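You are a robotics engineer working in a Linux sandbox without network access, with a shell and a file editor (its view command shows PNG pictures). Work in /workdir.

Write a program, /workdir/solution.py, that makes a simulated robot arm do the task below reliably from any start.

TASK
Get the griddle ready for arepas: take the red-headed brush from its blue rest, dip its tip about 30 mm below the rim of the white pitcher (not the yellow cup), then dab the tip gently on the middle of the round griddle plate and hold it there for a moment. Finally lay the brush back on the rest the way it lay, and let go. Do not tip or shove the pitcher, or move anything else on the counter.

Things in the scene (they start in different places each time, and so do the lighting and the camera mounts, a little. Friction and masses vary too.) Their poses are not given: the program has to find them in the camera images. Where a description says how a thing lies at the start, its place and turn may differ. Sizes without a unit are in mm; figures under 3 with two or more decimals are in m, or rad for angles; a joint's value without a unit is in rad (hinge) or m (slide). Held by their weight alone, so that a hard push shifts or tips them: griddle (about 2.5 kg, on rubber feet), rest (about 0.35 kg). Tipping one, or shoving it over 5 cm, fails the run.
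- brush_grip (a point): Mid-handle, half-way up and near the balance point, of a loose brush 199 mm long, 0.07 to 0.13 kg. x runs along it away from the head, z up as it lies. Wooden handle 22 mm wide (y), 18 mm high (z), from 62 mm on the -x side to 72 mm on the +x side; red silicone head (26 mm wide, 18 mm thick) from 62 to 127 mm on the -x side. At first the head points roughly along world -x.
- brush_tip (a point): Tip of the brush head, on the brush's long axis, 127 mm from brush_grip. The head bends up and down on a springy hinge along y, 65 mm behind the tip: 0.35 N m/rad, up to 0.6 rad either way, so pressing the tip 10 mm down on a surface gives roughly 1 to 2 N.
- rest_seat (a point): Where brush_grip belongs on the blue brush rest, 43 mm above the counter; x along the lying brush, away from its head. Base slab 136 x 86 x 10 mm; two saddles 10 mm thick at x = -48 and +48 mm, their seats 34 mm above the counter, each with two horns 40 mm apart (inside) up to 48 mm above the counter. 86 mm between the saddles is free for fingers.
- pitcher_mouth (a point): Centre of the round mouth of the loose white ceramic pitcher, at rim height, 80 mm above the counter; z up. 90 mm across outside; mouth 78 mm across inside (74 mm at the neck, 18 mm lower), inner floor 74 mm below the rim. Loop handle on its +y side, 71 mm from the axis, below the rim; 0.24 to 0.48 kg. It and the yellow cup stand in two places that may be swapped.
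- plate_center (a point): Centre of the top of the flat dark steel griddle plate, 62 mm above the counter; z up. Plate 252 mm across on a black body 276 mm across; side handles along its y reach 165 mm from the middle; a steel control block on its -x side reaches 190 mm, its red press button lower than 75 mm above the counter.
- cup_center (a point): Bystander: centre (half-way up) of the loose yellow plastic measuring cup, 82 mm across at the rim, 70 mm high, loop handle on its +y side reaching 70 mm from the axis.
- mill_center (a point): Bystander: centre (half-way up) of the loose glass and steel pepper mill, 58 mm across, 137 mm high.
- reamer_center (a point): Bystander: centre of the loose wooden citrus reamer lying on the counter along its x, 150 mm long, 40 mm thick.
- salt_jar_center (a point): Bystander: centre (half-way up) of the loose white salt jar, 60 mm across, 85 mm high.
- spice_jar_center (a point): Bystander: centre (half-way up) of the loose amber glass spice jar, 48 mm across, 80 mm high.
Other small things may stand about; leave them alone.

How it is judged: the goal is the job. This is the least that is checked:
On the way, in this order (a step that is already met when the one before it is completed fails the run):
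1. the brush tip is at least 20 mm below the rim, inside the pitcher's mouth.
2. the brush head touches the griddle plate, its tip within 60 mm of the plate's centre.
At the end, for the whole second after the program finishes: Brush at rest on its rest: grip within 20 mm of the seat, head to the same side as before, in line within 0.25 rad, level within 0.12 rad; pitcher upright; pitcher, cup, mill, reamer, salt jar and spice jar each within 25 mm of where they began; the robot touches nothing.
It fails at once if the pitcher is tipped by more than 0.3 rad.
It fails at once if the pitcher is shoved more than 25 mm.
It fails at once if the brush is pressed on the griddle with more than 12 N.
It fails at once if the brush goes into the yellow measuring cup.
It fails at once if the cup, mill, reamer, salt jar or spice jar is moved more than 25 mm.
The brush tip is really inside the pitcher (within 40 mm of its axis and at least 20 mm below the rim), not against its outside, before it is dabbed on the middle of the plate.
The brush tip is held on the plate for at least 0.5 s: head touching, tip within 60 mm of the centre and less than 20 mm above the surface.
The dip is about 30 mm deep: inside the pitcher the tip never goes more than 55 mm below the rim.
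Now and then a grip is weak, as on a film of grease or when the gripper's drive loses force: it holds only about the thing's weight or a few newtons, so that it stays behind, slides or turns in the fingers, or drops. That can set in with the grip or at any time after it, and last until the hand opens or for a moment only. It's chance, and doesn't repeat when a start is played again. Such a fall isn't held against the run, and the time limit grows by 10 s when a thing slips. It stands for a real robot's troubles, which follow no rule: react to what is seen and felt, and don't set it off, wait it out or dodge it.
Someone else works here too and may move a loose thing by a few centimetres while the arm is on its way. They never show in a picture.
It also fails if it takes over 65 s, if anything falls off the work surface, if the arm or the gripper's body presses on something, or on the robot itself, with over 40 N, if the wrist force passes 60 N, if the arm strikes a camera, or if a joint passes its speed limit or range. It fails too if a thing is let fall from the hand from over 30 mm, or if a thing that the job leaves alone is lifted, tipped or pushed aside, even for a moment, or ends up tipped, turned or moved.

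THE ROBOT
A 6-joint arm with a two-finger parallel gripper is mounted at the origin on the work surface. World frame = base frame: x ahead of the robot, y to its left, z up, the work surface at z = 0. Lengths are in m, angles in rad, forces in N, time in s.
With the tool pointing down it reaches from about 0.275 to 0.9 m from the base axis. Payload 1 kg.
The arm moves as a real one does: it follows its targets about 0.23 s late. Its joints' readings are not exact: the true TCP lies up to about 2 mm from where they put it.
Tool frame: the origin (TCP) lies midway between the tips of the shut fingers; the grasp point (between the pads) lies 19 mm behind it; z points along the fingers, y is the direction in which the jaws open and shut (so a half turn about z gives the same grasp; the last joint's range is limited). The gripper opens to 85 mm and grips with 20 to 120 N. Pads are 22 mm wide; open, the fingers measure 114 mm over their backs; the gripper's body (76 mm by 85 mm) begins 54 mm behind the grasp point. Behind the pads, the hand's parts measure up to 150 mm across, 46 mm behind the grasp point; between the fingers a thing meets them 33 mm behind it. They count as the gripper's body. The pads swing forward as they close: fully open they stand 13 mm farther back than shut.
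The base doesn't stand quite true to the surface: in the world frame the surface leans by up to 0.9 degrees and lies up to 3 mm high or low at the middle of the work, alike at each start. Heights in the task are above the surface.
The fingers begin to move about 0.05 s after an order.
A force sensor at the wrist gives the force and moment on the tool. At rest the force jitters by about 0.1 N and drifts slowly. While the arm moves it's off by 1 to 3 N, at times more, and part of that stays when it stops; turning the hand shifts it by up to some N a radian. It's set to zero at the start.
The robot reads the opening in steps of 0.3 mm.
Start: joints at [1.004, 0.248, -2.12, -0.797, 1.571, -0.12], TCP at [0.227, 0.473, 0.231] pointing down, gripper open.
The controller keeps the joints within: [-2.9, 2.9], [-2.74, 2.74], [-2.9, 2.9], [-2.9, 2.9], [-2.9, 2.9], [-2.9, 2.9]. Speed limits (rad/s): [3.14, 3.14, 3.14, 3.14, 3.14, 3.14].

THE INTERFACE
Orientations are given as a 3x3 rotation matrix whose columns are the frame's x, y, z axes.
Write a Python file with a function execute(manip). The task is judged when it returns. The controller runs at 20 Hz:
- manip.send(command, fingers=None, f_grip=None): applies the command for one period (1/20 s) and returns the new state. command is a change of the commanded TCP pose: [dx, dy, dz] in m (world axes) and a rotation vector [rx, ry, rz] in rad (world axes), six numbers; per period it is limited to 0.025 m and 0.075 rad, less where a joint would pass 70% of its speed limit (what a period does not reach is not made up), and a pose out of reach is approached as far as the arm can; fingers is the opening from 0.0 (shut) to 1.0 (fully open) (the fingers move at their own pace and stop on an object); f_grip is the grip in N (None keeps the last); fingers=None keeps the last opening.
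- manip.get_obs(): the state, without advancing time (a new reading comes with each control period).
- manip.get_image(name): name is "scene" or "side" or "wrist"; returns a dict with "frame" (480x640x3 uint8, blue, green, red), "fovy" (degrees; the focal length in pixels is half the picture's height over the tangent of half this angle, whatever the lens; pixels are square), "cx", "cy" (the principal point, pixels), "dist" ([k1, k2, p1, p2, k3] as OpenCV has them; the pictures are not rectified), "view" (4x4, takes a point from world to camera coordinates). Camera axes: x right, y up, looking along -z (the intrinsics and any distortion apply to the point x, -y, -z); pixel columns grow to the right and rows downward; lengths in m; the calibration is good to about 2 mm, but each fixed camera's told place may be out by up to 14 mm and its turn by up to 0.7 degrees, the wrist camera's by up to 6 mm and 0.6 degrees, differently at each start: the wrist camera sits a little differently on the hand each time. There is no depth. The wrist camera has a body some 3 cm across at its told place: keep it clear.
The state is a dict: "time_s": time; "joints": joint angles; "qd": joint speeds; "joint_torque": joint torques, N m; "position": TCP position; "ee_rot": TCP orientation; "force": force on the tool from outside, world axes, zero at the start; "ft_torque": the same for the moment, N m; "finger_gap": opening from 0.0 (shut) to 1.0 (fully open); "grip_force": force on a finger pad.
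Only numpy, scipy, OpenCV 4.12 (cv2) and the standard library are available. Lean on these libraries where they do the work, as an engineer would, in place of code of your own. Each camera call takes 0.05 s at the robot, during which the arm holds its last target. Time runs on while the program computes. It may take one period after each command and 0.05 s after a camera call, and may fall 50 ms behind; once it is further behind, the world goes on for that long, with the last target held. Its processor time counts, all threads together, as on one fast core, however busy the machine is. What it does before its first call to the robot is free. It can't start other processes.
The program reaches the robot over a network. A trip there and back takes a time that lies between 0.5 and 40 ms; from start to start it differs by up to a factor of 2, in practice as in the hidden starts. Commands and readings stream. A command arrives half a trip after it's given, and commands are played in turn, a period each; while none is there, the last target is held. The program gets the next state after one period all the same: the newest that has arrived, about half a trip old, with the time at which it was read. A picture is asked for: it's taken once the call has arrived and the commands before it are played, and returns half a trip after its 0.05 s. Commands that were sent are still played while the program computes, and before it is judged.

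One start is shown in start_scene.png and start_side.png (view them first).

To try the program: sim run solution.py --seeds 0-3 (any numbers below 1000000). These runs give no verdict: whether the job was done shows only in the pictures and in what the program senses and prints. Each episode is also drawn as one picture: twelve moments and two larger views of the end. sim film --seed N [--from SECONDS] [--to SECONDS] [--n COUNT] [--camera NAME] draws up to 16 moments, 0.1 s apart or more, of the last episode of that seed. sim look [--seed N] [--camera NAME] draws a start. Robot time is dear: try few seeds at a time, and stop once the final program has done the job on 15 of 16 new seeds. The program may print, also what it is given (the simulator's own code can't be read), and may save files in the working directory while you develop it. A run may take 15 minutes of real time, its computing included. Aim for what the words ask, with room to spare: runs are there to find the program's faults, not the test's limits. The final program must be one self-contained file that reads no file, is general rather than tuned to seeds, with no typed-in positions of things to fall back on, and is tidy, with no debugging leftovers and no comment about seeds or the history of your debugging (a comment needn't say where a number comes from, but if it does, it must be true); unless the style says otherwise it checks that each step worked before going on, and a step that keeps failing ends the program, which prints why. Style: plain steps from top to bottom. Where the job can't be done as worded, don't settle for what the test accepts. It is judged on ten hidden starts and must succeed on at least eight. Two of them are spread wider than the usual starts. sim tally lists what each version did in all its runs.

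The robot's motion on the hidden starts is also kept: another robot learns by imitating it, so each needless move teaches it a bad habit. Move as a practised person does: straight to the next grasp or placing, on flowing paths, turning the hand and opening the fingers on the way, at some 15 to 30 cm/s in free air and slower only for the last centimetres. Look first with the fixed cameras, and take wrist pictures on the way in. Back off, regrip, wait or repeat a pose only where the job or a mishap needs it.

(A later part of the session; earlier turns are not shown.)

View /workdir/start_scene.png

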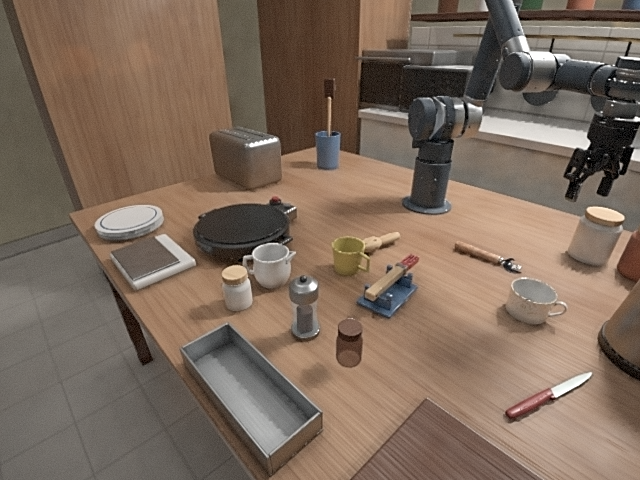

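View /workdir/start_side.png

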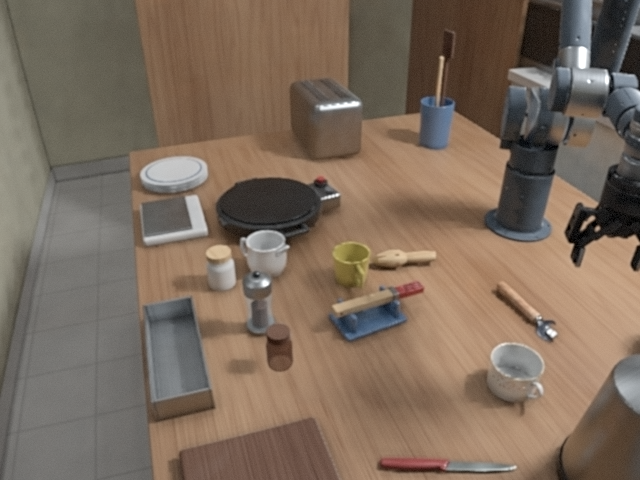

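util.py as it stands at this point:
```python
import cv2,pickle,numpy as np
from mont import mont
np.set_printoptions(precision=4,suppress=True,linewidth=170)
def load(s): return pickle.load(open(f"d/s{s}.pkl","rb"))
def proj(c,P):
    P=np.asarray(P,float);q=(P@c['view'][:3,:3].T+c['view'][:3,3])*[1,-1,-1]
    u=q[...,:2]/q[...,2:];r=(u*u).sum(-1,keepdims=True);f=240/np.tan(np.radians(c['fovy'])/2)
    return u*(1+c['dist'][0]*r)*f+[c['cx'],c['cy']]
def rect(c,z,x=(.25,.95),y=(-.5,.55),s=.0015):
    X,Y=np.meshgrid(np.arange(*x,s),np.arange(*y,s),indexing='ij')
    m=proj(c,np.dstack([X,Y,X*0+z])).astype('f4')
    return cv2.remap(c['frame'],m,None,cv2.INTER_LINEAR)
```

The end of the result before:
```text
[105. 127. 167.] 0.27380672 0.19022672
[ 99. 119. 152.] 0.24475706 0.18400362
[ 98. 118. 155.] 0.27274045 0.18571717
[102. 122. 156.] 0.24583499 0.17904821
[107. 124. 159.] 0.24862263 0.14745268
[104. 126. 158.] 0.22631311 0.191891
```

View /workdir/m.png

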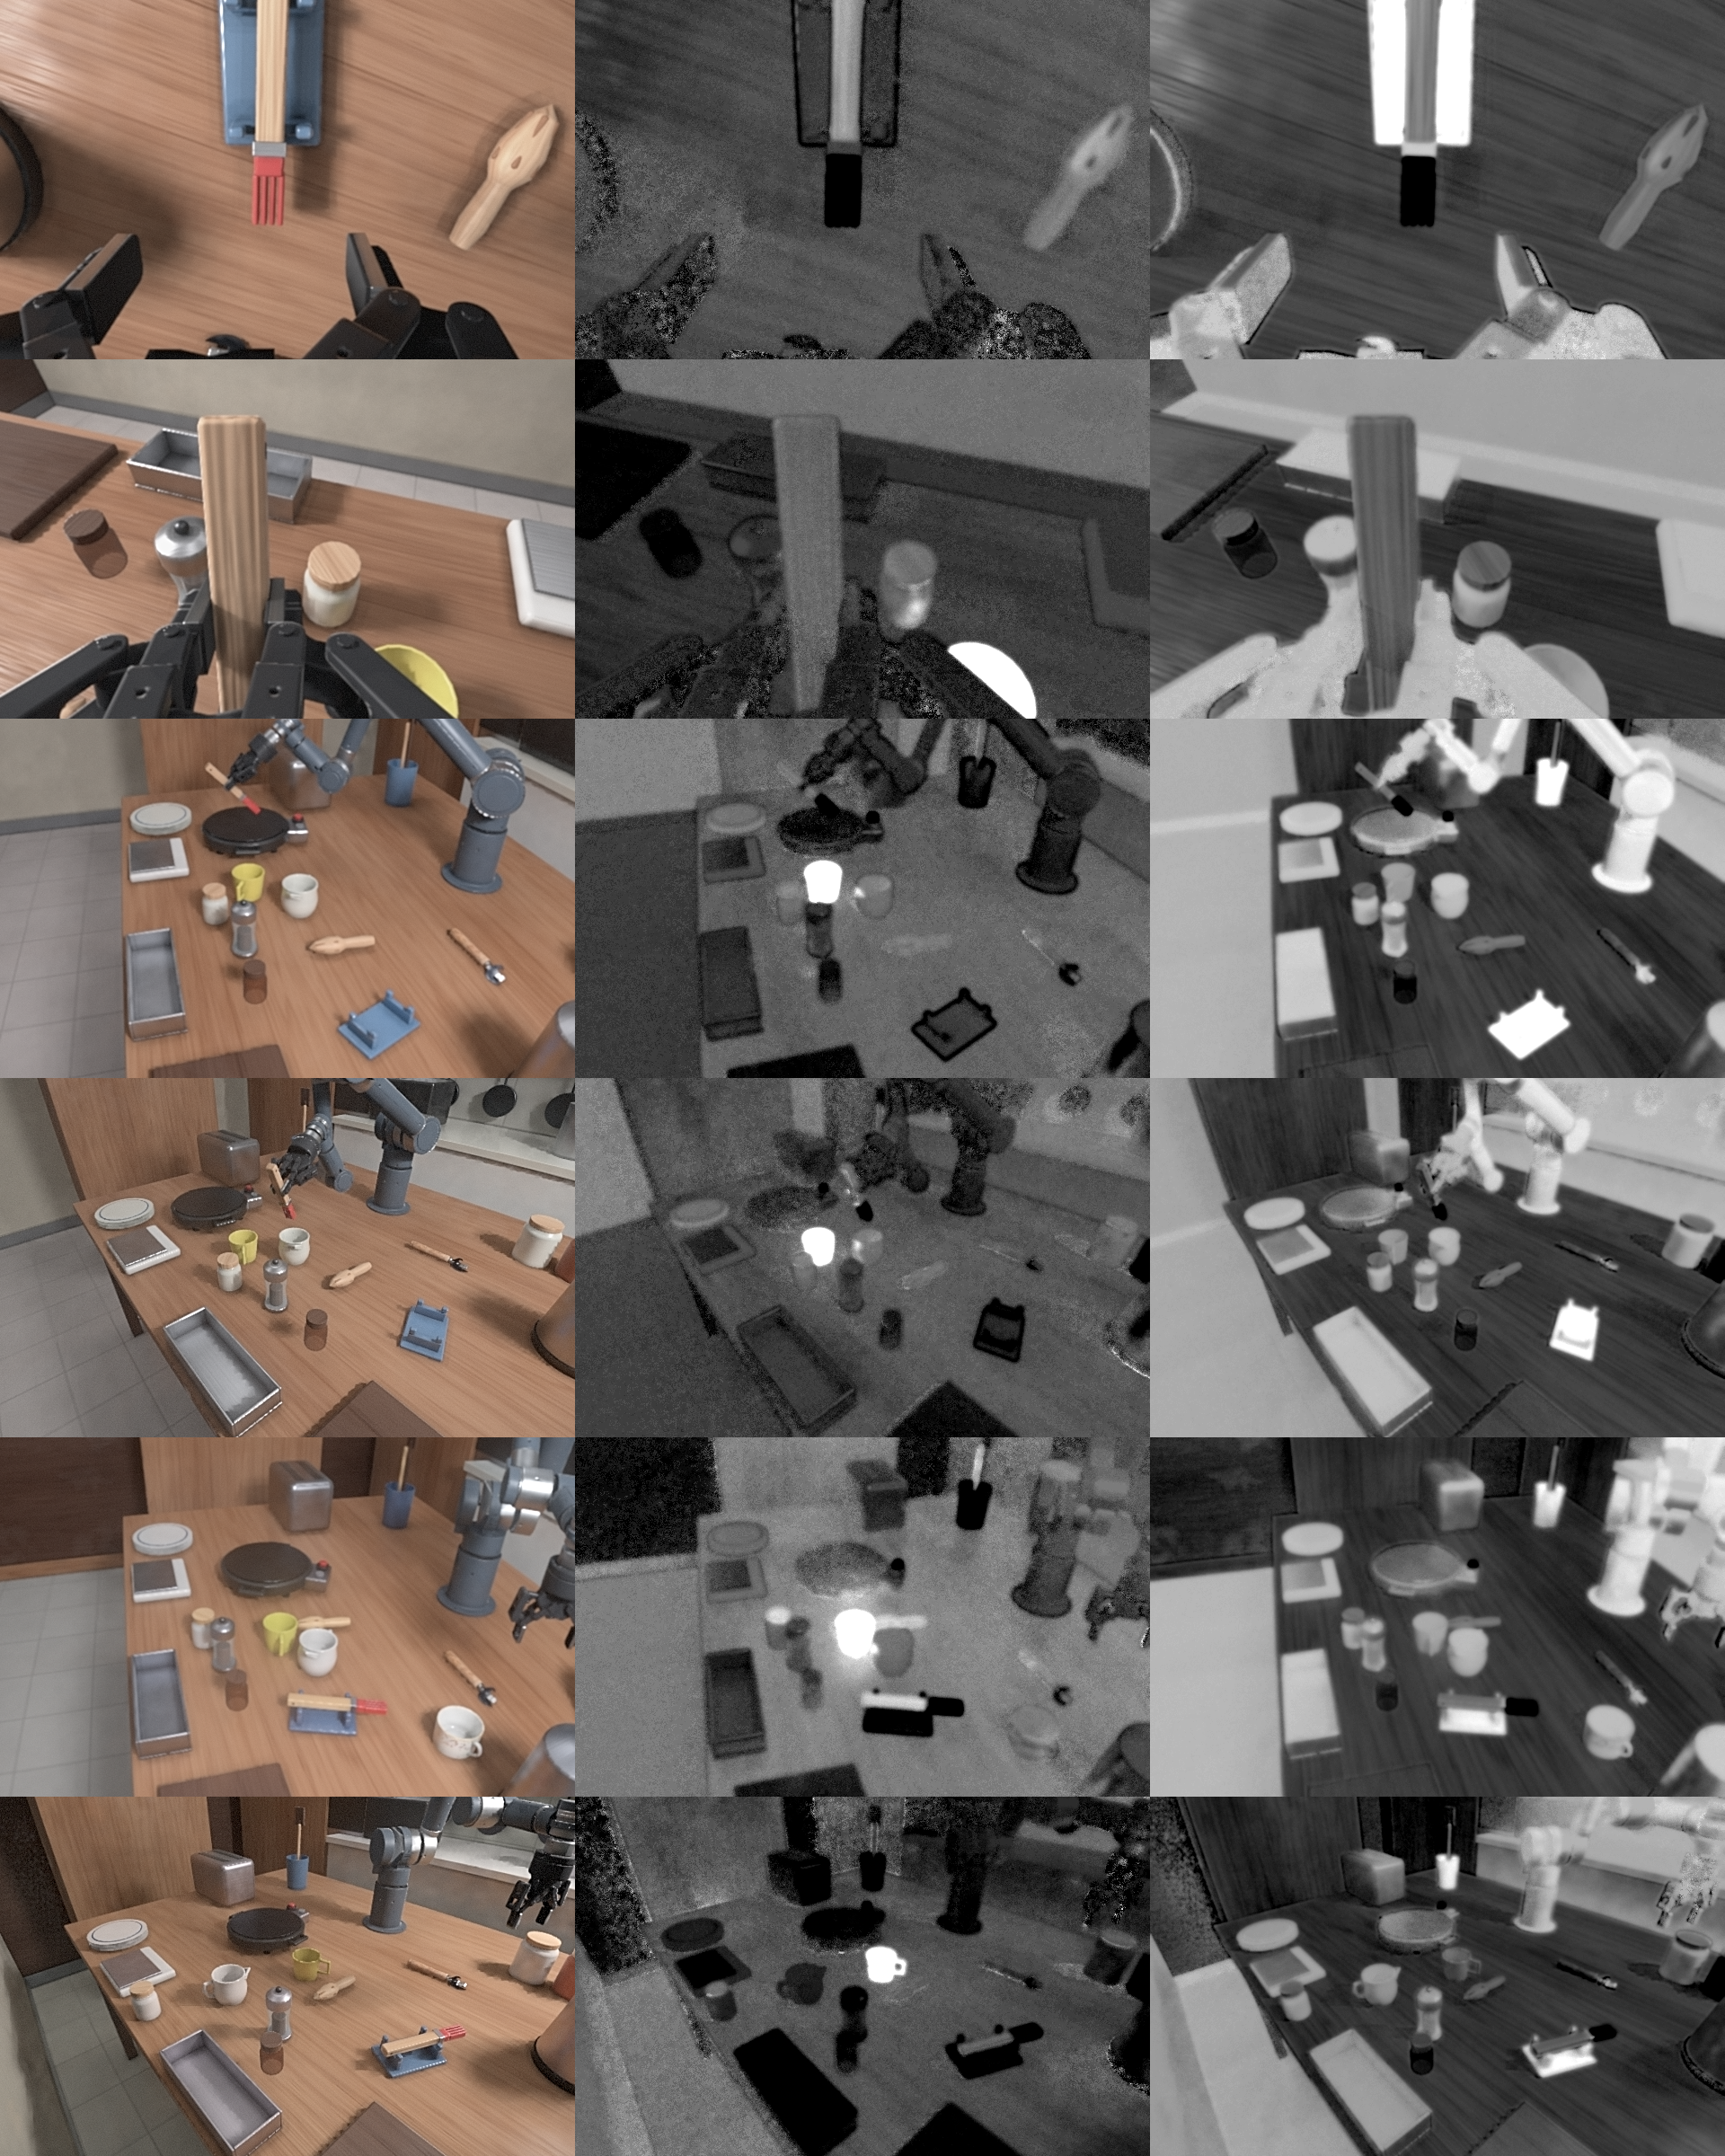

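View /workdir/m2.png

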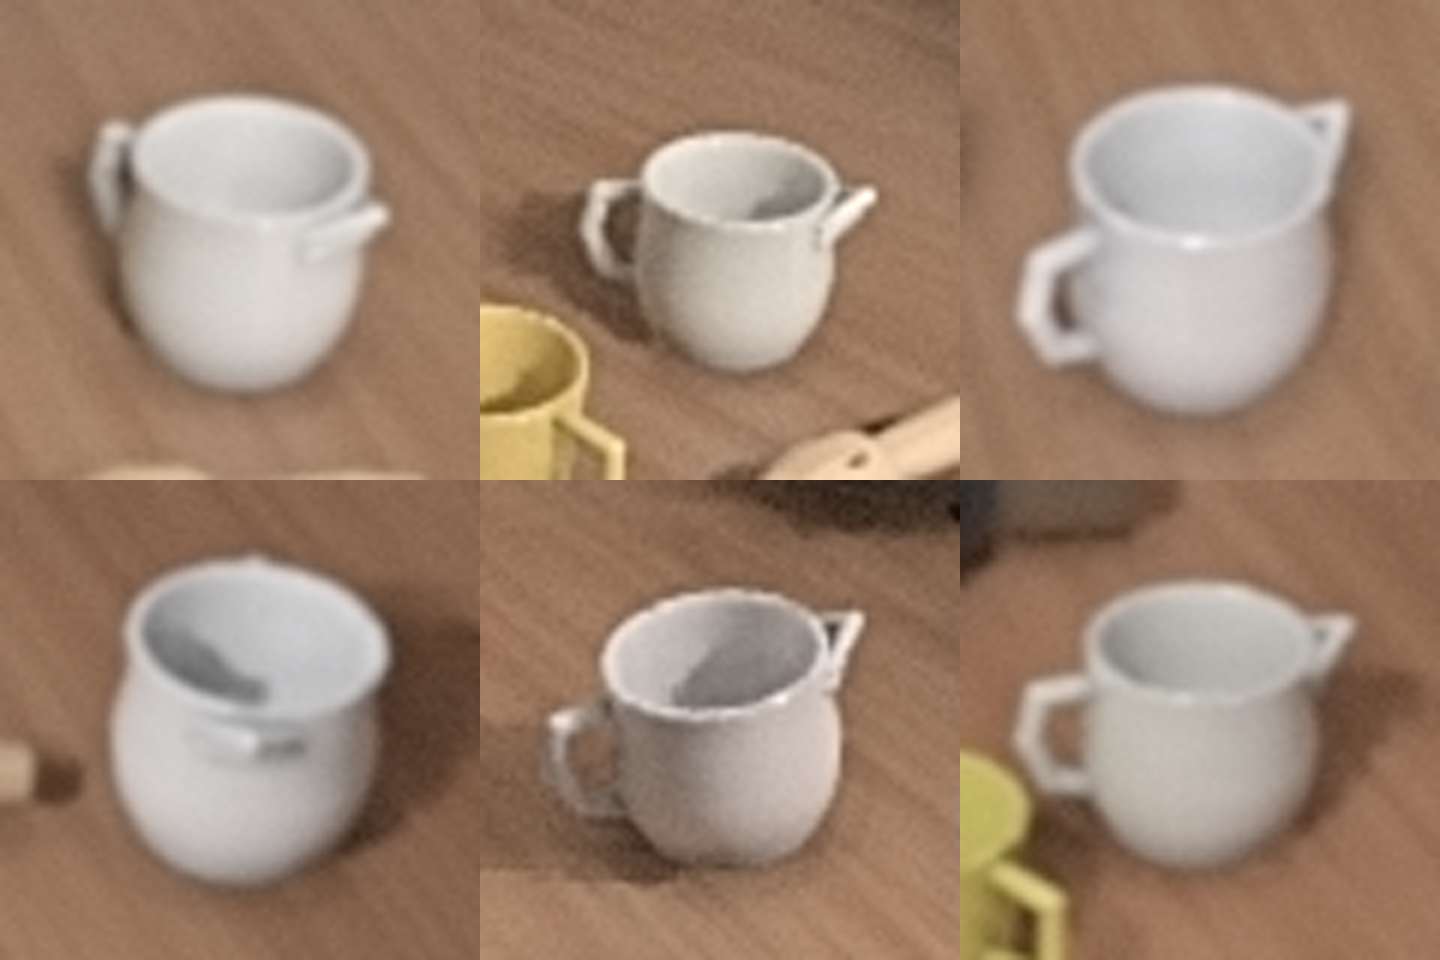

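```bash
cd /workdir; cat > vis.py <<'E'
import itertools

import cv2
import numpy as np
from scipy import ndimage
from scipy.optimize import least_squares
from scipy.spatial.transform import Rotation

cv2.setNumThreads(1)
inv, norm = np.linalg.inv, np.linalg.norm


class Mishap(Exception):
    """A step did not work; the message says why."""


# ---------------------------------------------------------------- poses (4x4 matrices)

X, Y, Z, ROLL, PITCH, YAW = range(6)


def pose_at(position, yaw=0.0, tilt=0.0):
    """Pose with x heading along yaw and raised by tilt, which puts a brush's tip down."""
    pose = np.eye(4)
    pose[:3, :3] = Rotation.from_euler("ZY", [yaw, -tilt]).as_matrix()
    pose[:3, 3] = position
    return pose


def nudge(change):
    """Pose from six numbers: a shift and a rotation vector."""
    pose = np.eye(4)
    pose[:3, :3] = cv2.Rodrigues(np.array(change[3:], float))[0]
    pose[:3, 3] = change[:3]
    return pose


def raised(pose, height):
    return nudge([0, 0, height, 0, 0, 0]) @ pose


def apply(pose, points):
    return np.asarray(points) @ pose[:3, :3].T + pose[:3, 3]


def yaw_of(pose):
    return np.arctan2(pose[1, 0], pose[0, 0])


def tilt_of(pose):
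    return np.arcsin(np.clip(pose[2, 0], -1, 1))


def apart(a, b, point=(0, 0, 0)):
    """Distance between the places that two poses give to one point."""
    return norm(apply(a, point) - apply(b, point))


def on_counter(x, y, height):
    return np.array([x, y, height + COUNTER @ [1, x, y]])


# ---------------------------------------------------------------- the things

def box(xs, ys, zs):
    """Corners of a box given in mm."""
    return np.array(list(itertools.product(xs, ys, zs))) / 1000


def rings(*profile):
    """Points on a round body given as (radius, z) pairs in mm."""
    turns = np.linspace(0, 2 * np.pi, 36, endpoint=False)
    return np.array([(r * np.cos(a), r * np.sin(a), z) for r, z in profile for a in turns]) / 1000


COUNTER = np.array([0.0, 0.0, 0.0])
WORK_LOW, WORK_HIGH = np.array([0.2, -0.6]), np.array([0.9, 0.62])
SEAT_HEIGHT, RIM_HEIGHT, PLATE_HEIGHT, CUP_HEIGHT = 0.043, 0.080, 0.062, 0.070
TIP, HEAD_MIDDLE = np.array([-0.127, 0, 0]), np.array([-0.097, 0, 0])

# A model is a list of convex parts: (colour, points in the thing's own frame).
HEAD = [("red", box((-127, -67), (-13, 13), (-8, 8)))]
BRUSH = HEAD + [("wood", box((-56, 72), (-11, 11), (-8, 8)))]
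REST = [("blue", box((-68, 68), (-43, 43), (-43, -33)))]
PITCHER = [("white", rings((43, 0), (45, -40), (45, -52), (39, -70), (30, -80)))]
GRIDDLE = [("dark", rings((126, 0), (138, -10), (138, -35)))]


# ---------------------------------------------------------------- seeing

def ramp(value, zero, one):
    return np.clip((value - zero) / (one - zero), 0, 1)


COLOURS = {
    "red": lambda b, g, r: ramp(r * b / (g * g), 1.2, 1.7),
    "blue": lambda b, g, r: ramp(b / r, 0.7, 1.35),
    "yellow": lambda b, g, r: ramp(g * g / (r * b), 1.15, 1.5),
    "white": lambda b, g, r: ramp(b / r, 0.68, 0.88) * ramp(r, 80, 125),
    "wood": lambda b, g, r: ramp(g, 70, 210) * ramp(g / b, 1.03, 1.15),
    "dark": lambda b, g, r: ramp(r, 135, 75),
}


class Camera:
    """A camera whose told pose is corrected with landmarks of known position."""

    def __init__(self, name, place_error, turn_error):
        self.name = name
        self.spread = np.repeat([place_error, turn_error], 3)
        self.correction = np.eye(4)
        self.landmarks = []

    def add_landmark(self, view, point, pixel):
        self.landmarks.append((apply(view.told, point), pixel))
        points, pixels = map(np.array, zip(*self.landmarks))

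        def misses(x):
            return np.r_[(view.lens(apply(nudge(x * self.spread), points)) - pixels).ravel() / 0.6, x]

        self.correction = nudge(least_squares(misses, np.zeros(6), method="lm").x * self.spread)


class View:
    """One picture, its geometry, and the pose of the hand when it was taken."""

    def __init__(self, camera, image, hand):
        self.camera, self.hand = camera, hand
        self.frame = image["frame"]
        self.focal = self.frame.shape[0] / 2 / np.tan(np.radians(image["fovy"]) / 2)
        self.centre = np.array([image["cx"], image["cy"]])
        self.distortion = np.array(image["dist"], float)
        self.told = np.diag([1, -1, -1, 1]) @ image["view"]

    def to_camera(self):
        return self.camera.correction @ self.told

    def lens(self, points):
        k1, k2, p1, p2, k3 = self.distortion
        x, y = points[..., 0] / points[..., 2], points[..., 1] / points[..., 2]
        r2 = np.minimum(x * x + y * y, 1.5)
        gain = 1 + r2 * (k1 + r2 * (k2 + r2 * k3)) + 2 * (p1 * y + p2 * x)
        return np.stack([x * gain + p2 * r2, y * gain + p1 * r2], -1) * self.focal + self.centre

    def project(self, points):
        return self.lens(apply(self.to_camera(), points))

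    def point_at_height(self, pixel, z):
        ray = cv2.undistortPoints((pixel - self.centre) / self.focal, np.eye(3), self.distortion)
        place = inv(self.to_camera())
        ray = place[:3, :3] @ np.append(ray, 1)
        return place[:3, 3] + ray * (z - place[2, 3]) / ray[2]

    def colour(self, name, pixels=None):
        """How much of a colour (0 to 1) shows at a grid of pixels, or in the whole picture."""
        bgr = self.frame
        if pixels is not None:
            bgr = cv2.remap(bgr, pixels.astype(np.float32), None, cv2.INTER_LINEAR,
                            borderMode=cv2.BORDER_REPLICATE)
        return COLOURS[name](*(c.astype(np.float32) + 4 for c in cv2.split(bgr)))


def find_edges(view, part, pose, reach):
    """Search across a part's expected outline for the place where its colour ends.

    Returns outline points (own frame), their normals in the picture (m per pixel),
    the pixels found, and which of them are real edges.
    """
    colour, corners = part
    pixels = view.project(apply(pose, corners))
    hull = cv2.convexHull(pixels.astype(np.float32), returnPoints=False).ravel()
    hull = np.append(hull, hull[0])
    sides = np.diff(pixels[hull], axis=0)
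    run = np.append(0, np.cumsum(norm(sides, axis=1)))
    stops = (np.arange(60) + 0.5) / 60 * run[-1]
    points = np.column_stack([np.interp(stops, run, c) for c in corners[hull].T])
    normals = sides[np.searchsorted(run, stops) - 1][:, ::-1] * [1, -1]
    normals /= norm(normals, axis=1, keepdims=True)

    pixel_size = max(apply(view.to_camera() @ pose, corners)[:, 2].mean(), 0.05) / view.focal
    span = max(reach / pixel_size, 2.5)
    offsets = np.arange(-span - 3, span + 3, 0.5)
    lines = view.project(apply(pose, points))[:, None] + offsets[:, None] * normals[:, None]
    fall = -ndimage.gaussian_filter1d(view.colour(colour, lines), 2.0, order=1, mode="nearest")
    best = (fall * (1 - 0.3 * (offsets / span) ** 2) * (abs(offsets) <= span)).argmax(1)
    rows = np.arange(len(points))
    return points, normals * pixel_size, lines[rows, best], fall[rows, best] > 0.025


def fit(views, model, pose, free, reach=0.012, in_hand=False):
    """Move a model along its free axes until its outline lies on the colour edges.

    The pose is in the world, or in the hand. Returns it and the share of outline found.
    """
    def changed(x):
        change = np.zeros(6)
        change[free] = x
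        return pose @ nudge(change * [1, 1, 1, 12, 12, 12] / 1000)

    def misses(x):
        trial = changed(x)
        return np.concatenate([
            1000 * real * ((view.project(apply(base @ trial, points)) - found) * normals).sum(1)
            for view, base, points, normals, found, real in edges] + [0.1 * x])

    bases = [view.hand if in_hand else np.eye(4) for view in views]
    for span in np.geomspace(reach, 0.003, 3):
        edges = [(view, base, *find_edges(view, part, base @ pose, span))
                 for view, base in zip(views, bases) for part in model]
        result = least_squares(misses, np.zeros(len(free)), loss="cauchy", f_scale=250 * span,
                               x_scale=10, ftol=0.003, max_nfev=8)
        pose = changed(result.x)
    real = np.concatenate([edge[-1] for edge in edges])
    return pose, np.mean(real & (abs(result.fun[:len(real)]) < 2))


def find_round(views, colour, radius, height, near=None, within=None):
    """Rough pose of the top of an upright round thing, from pictures re-drawn as if from above."""
    cell = radius / 8
    low, high = (WORK_LOW, WORK_HIGH) if near is None else (near[:2, 3] - within, near[:2, 3] + within)
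    x, y = np.meshgrid(*(np.arange(a - 2 * radius, b + 2 * radius, cell) for a, b in zip(low, high)))
    distance = norm(np.mgrid[-12:13, -12:13], axis=0) / 8
    disc, ring = (mask / mask.sum() for mask in (distance < 0.95, abs(distance - 1.3) < 0.2))
    total = 0
    for view in views:
        top, waist = (view.colour(colour, view.project(np.dstack([x, y, np.full_like(x, z)])))
                      for z in (height, height / 2))
        score = np.minimum(cv2.filter2D(top, -1, disc), cv2.filter2D(waist, -1, disc))
        total += cv2.GaussianBlur(score - cv2.filter2D(top, -1, ring), (0, 0), 0.005 / cell) / len(views)
    if near is not None:
        total[np.hypot(x - near[0, 3], y - near[1, 3]) > within] = 0
    best = total.argmax()
    find_round.s=total.max(); find_round.s2=(total*(np.hypot(x-x.flat[best],y-y.flat[best])>2.2*radius)).max()
    if total.flat[best] < 0.15:
        raise Mishap(f"no round {colour} thing of the right size is in sight")
    return pose_at(on_counter(x.flat[best], y.flat[best], height))


def likeliest_brush(views, poses, in_hand=False):
    """The pose that best puts a red head and a pale handle against other colours."""
    along = (-45, -20, 5, 30, 50, 65)
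    probes = [("red", box((-121, -105, -89, -73), (0,), (0,)), 1),
              ("red", np.vstack([box((-142, -52), (0,), (0,)), box((-97,), (-36, 36), (0,))]), -1),
              ("wood", box(along, (0,), (4,)), 1.5),
              ("wood", np.vstack([box(along, (-36, 36), (0,)), box((84, 90), (0,), (0,))]), -1.5)]
    poses = np.array(poses)
    score = np.zeros(len(poses))
    for view, (colour, points, weight) in itertools.product(views, probes):
        placed = view.hand @ poses if in_hand else poses
        world = points @ placed[:, :3, :3].transpose(0, 2, 1) + placed[:, None, :3, 3]
        score += weight * view.colour(colour, view.project(world)).mean(1)
    return poses[score.argmax()], score.max()


def find_brush(views, heights, tilts):
    """Rough pose of a lying brush: try each red patch as its head, at each height and heading."""
    turns = np.array([pose_at((0, 0, 0), yaw, tilt) for tilt in tilts
                      for yaw in np.radians(np.arange(0, 360, 5))]) @ pose_at(-HEAD_MIDDLE)
    found = []
    for view in views:
        red = cv2.medianBlur((view.colour("red") > 0.5).astype(np.uint8), 5)
        _, _, stats, middles = cv2.connectedComponentsWithStats(red)
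        for middle, z in itertools.product(middles[1:][stats[1:, cv2.CC_STAT_AREA] > 30], heights):
            head = view.point_at_height(middle, z)
            if np.all((WORK_LOW < head[:2]) & (head[:2] < WORK_HIGH)):
                found.append(likeliest_brush(views, pose_at(head) @ turns))
    if not found:
        raise Mishap("the brush's red head is not in sight")
    find_brush.s=sorted(round(f[1],2) for f in found)[::-1][:3]
    return max(found, key=lambda item: item[1])[0]
E
cat >> util.py <<'E'
def draw(V,view,items,crop=None,k=3):
    im=cv2.resize(view.frame,None,fx=k,fy=k,interpolation=cv2.INTER_CUBIC)
    for model,pose in items:
        for c,pts in model:
            h=cv2.convexHull((((view.project(V.apply(pose,pts))+.5)*k-.5)*16).astype('i4'));cv2.polylines(im,[h],True,(0,255,0),1,cv2.LINE_AA,4)
    if crop is not None:
        p,w,h=crop;c=view.project(p)*k;im=cv2.getRectSubPix(im,(w,h),tuple(map(float,c)))
    return im
E
cat > t3.py <<'E'
from util import *
import vis as V,time
from vis import *
L=[]
for s in range(18):
    d=load(s);vs=[View(Camera(n,.007,.006),d[n],np.eye(4)) for n in('scene','side')]
    t=time.process_time();sc=[]
    cup=find_round(vs,'yellow',.039,.07);sc+=[find_round.s,find_round.s2]
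    pit=find_round(vs,'white',.044,.08,cup,.33);sc+=[find_round.s,find_round.s2]
    pl=find_round(vs,'dark',.132,.062);sc+=[find_round.s,find_round.s2]
    print(s,cup[:2,3],pit[:2,3],pl[:2,3],np.round(sc,2),round(time.process_time()-t,3))
    for v in vs:
        t=time.process_time()
        b0=find_brush([v],[.043],[0]);b,qb=fit([v],BRUSH,b0,[X,Y,YAW]);t1=time.process_time();r,qr=fit([v],REST,b,[X,Y,YAW])
        p,qp=fit([v],PITCHER,pit,[X,Y],.02);g,qg=fit([v],GRIDDLE,pl,[X,Y],.02)
        print('   ',np.array(find_brush.s),b[:2,3],round(yaw_of(b),3),(inv(r)@b)[:2,3],round(yaw_of(inv(r)@b),3),p[:2,3],g[:2,3],np.round([qb,qr,qp,qg],2),round(t1-t,3))
        if s in(0,6,10,15,17): L+=[draw(V,v,[(BRUSH,b),(REST,r),(PITCHER,p),(GRIDDLE,g)],(x,320,300),k) for x,k in((apply(b,[-.02,0,-.02]),2.4),(p[:3,3]-[0,0,.03],4),(g[:3,3],2.4))]
mont(L,'m.png',6)
E
OMP_NUM_THREADS=1 python3 t3.py
```

View /workdir/m.png

```text
0 [ 0.629  -0.0589] [0.5245 0.0401] [ 0.5795 -0.336 ] [0.46 0.   0.52 0.3  0.66 0.34] 0.041
    [1.93] [0.4785 0.4242] 0.316 [ 0.0036 -0.0027] -0.04 [0.5091 0.02  ] [ 0.5797 -0.3608] [0.57 0.78 0.73 0.35] 0.014
    [2.05 0.92] [0.4989 0.4356] 0.346 [0.0065 0.0013] -0.023 [0.5291 0.0438] [ 0.5752 -0.3314] [0.62 0.58 0.75 0.47] 0.014
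1 [0.6875 0.1264] [0.55   0.0989] [ 0.5465 -0.1215] [0.57 0.   0.56 0.36 0.72 0.38] 0.034
    [1.79 0.82] [0.5419 0.3841] -0.336 [0.0081 0.0025] 0.017 [0.5551 0.1018] [ 0.5541 -0.1291] [0.62 0.55 0.57 0.55] 0.013
    [1.9  0.78] [0.5248 0.3817] -0.358 [0.0006 0.001 ] 0.006 [0.5367 0.0913] [ 0.5311 -0.1503] [0.9  0.58 0.68 0.57] 0.01
2 [0.6534 0.141 ] [0.5379 0.0805] [ 0.596 -0.204] [0.51 0.   0.65 0.47 0.78 0.33] 0.032
    [1.89 1.08] [0.6276 0.2895] 0.481 [ 0.0094 -0.002 ] -0.024 [0.5326 0.0755] [ 0.5873 -0.2347] [0.41 0.58 0.62 0.47] 0.012
    [1.87 0.99 0.77] [0.637 0.29 ] 0.451 [0.0009 0.0008] -0.016 [0.5441 0.0786] [ 0.5819 -0.2329] [0.5  0.52 0.78 0.63] 0.011
3 [0.59   0.0727] [0.4195 0.0507] [ 0.5465 -0.303 ] [0.44 0.01 0.5  0.33 0.65 0.31] 0.032
    [2.17 0.99] [0.6589 0.252 ] -0.236 [-0.0016  0.0047] -0.028 [0.4246 0.0556] [ 0.5608 -0.3043] [0.51 0.53 0.82 0.48] 0.011
    [2.13 0.89 0.73] [0.6595 0.2429] -0.264 [0.0017 0.0033] -0.048 [0.4108 0.0424] [ 0.5452 -0.3215] [0.83 0.6  0.63 0.4 ] 0.01
4 [0.6095 0.0532] [0.4335 0.0477] [ 0.596  -0.1545] [0.4  0.   0.5  0.35 0.72 0.34] 0.032
    [1.96 1.01 0.82] [0.5399 0.272 ] 0.501 [ 0.0062 -0.0035] 0.024 [0.4113 0.0284] [ 0.5862 -0.1784] [0.61 0.78 0.65 0.27] 0.012
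    [2.   0.75 0.62] [0.5553 0.2791] 0.508 [0.0043 0.0011] 0.027 [0.4381 0.0469] [ 0.5889 -0.1595] [0.46 0.53 0.65 0.4 ] 0.011
5 [0.4243 0.0971] [0.5728 0.0036] [ 0.563 -0.27 ] [0.52 0.   0.64 0.36 0.68 0.29] 0.031
    [2.05 0.92] [0.5538 0.4197] -0.074 [0.0016 0.0031] 0.026 [ 0.5714 -0.0056] [ 0.5521 -0.3097] [0.62 0.68 0.75 0.47] 0.011
    [2.03 0.8 ] [0.5551 0.4236] -0.105 [0.0002 0.0042] -0.002 [0.574  0.0102] [ 0.5502 -0.2747] [0.68 0.62 0.77 0.53] 0.01
6 [0.4828 0.0484] [ 0.7083 -0.0066] [ 0.431 -0.204] [0.5  0.   0.57 0.29 0.68 0.32] 0.032
    [1.7] [0.5375 0.4136] -0.416 [0.0019 0.0048] 0.017 [ 0.7145 -0.009 ] [ 0.4388 -0.2064] [0.63 0.55 0.77 0.22] 0.01
    [2.06 0.87] [0.5338 0.4242] -0.443 [-0.0017  0.0055] 0.021 [ 0.7029 -0.0017] [ 0.4178 -0.2015] [0.66 0.58 0.7  0.42] 0.012
7 [0.6046 0.063 ] [0.4671 0.0795] [ 0.53  -0.171] [0.42 0.02 0.56 0.36 0.72 0.32] 0.032
    [2.24 0.78] [0.569  0.3791] 0.463 [-0.0077  0.0007] -0.02 [0.4616 0.0786] [ 0.523  -0.1881] [0.6  0.8  0.68 0.3 ] 0.01
    [2.27 0.76] [0.5943 0.3839] 0.492 [0.0063 0.0023] -0.007 [0.4761 0.0736] [ 0.5167 -0.1958] [0.6  0.77 0.68 0.52] 0.011
8 [0.4048 0.024 ] [0.5973 0.046 ] [ 0.4805 -0.2205] [0.43 0.   0.49 0.17 0.66 0.29] 0.032
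    [2.02 0.97] [0.523  0.3459] -0.197 [0.0091 0.004 ] 0.043 [0.6045 0.0523] [ 0.4869 -0.2262] [0.53 0.5  0.58 0.4 ] 0.012
    [2.11 1.13 0.82] [0.4976 0.3266] -0.199 [0.0014 0.0023] 0.044 [0.5835 0.0308] [ 0.4741 -0.2417] [0.64 0.57 0.5  0.48] 0.012
9 [0.4584 0.0825] [0.6289 0.176 ] [ 0.53 -0.27] [0.41 0.   0.58 0.36 0.67 0.35] 0.031
    [1.86 1.09] [0.5085 0.3835] -0.182 [0.007  0.0002] -0.01 [0.6229 0.1643] [ 0.5118 -0.3132] [0.52 0.53 0.7  0.57] 0.011
    [1.76 1.03 0.76] [0.5278 0.3971] -0.161 [0.0088 0.0033] 0.007 [0.6377 0.1854] [ 0.5206 -0.291 ] [0.46 0.45 0.77 0.43] 0.014
10 [0.59   0.0874] [0.5295 0.1864] [ 0.563 -0.204] [0.61 0.   0.63 0.29 0.72 0.38] 0.034
    [1.97 1.05] [0.5726 0.3367] -0.363 [0.0073 0.0003] -0.015 [0.5273 0.182 ] [ 0.5562 -0.2288] [0.57 0.52 0.68 0.33] 0.013
    [1.9  0.9  0.81] [0.5727 0.3419] -0.344 [0.005  0.0008] -0.002 [0.5286 0.188 ] [ 0.548  -0.2132] [0.64 0.48 0.63 0.42] 0.013
11 [ 0.3463 -0.0784] [ 0.5058 -0.0344] [ 0.4805 -0.2865] [0.54 0.   0.5  0.22 0.66 0.38] 0.031
    [2.13 1.06 0.9 ] [0.5298 0.3319] 0.235 [0.0068 0.0046] 0.052 [ 0.5008 -0.0356] [ 0.4602 -0.3019] [0.57 0.57 0.68 0.3 ] 0.013
    [2.02 0.93 0.76] [0.5438 0.3278] 0.232 [0.003 0.004] 0.055 [ 0.5176 -0.0403] [ 0.4745 -0.3077] [0.57 0.53 0.58 0.45] 0.013
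12 [0.6924 0.0532] [0.4009 0.2017] [ 0.5465 -0.0885] [0.55 0.   0.61 0.47 0.71 0.33] 0.035
    [1.55 1.08] [0.5813 0.3689] 0.007 [0.0128 0.0024] 0.044 [0.4027 0.2069] [ 0.5328 -0.1057] [0.48 0.53 0.75 0.62] 0.013
    [1.64 1.08 0.79] [0.5693 0.3578] -0.031 [ 0.003  -0.0009] -0.013 [0.3933 0.1901] [ 0.5315 -0.127 ] [0.75 0.6  0.72 0.48] 0.012
13 [0.6193 0.1069] [0.5148 0.1014] [ 0.497 -0.204] [0.49 0.   0.62 0.44 0.69 0.41] 0.034
    [1.72 1.09] [0.4569 0.3774] 0.015 [0.0028 0.0046] -0.002 [0.5125 0.1083] [ 0.5096 -0.1948] [0.52 0.6  0.6  0.38] 0.012
    [1.85 0.82 0.65] [0.4508 0.361 ] -0.01 [-0.0032  0.0025] -0.037 [0.5115 0.0906] [ 0.497  -0.2276] [0.82 0.58 0.72 0.48] 0.012
14 [0.4876 0.0386] [0.6471 0.1321] [ 0.53  -0.303] [0.46 0.   0.61 0.33 0.58 0.36] 0.034
    [1.75 1.02] [0.6211 0.2723] -0.248 [0.0034 0.0072] 0.01 [0.6414 0.1387] [ 0.5128 -0.3224] [0.5  0.52 0.72 0.55] 0.011
    [1.89 0.96 0.49] [0.632  0.2617] -0.283 [0.0013 0.0075] -0.027 [0.6467 0.1259] [ 0.5087 -0.358 ] [0.81 0.53 0.82 0.43] 0.01
15 [0.4096 0.0727] [0.6626 0.0727] [ 0.53  -0.072] [0.53 0.   0.63 0.12 0.74 0.39] 0.034
    [1.72 1.08 0.83] [0.5573 0.179 ] -0.119 [-0.      0.0066] -0.018 [0.6693 0.0687] [ 0.5339 -0.0825] [0.41 0.45 0.53 0.52] 0.012
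    [1.72 1.   0.75] [0.5557 0.1783] -0.108 [0.0015 0.0042] -0.012 [0.6623 0.0699] [ 0.5215 -0.094 ] [0.61 0.53 0.7  0.45] 0.013
16 [0.6144 0.0776] [0.4879 0.0281] [ 0.596 -0.237] [0.45 0.   0.44 0.34 0.63 0.38] 0.034
    [1.71 0.84] [0.5968 0.4323] 0.217 [0.0061 0.0013] 0.053 [0.4866 0.0247] [ 0.5965 -0.2375] [0.49 0.55 0.42 0.48] 0.012
    [1.78 0.76] [0.5886 0.406 ] 0.204 [0.0013 0.0027] 0.036 [ 0.4752 -0.0159] [ 0.5869 -0.292 ] [0.65 0.55 0.77 0.33] 0.011
17 [ 0.4291 -0.0101] [0.6381 0.0559] [ 0.53  -0.237] [0.49 0.   0.55 0.09 0.64 0.3 ] 0.033
    [1.85 0.89] [0.4929 0.2989] 0.068 [ 0.0053 -0.0026] -0.019 [0.6464 0.0678] [ 0.5574 -0.2315] [0.5  0.58 0.68 0.37] 0.011
    [2.13 1.18 0.9 ] [0.4767 0.2848] 0.048 [ 0.0012 -0.0029] -0.031 [0.6316 0.0497] [ 0.5316 -0.2497] [0.7  0.62 0.62 0.35] 0.012
```

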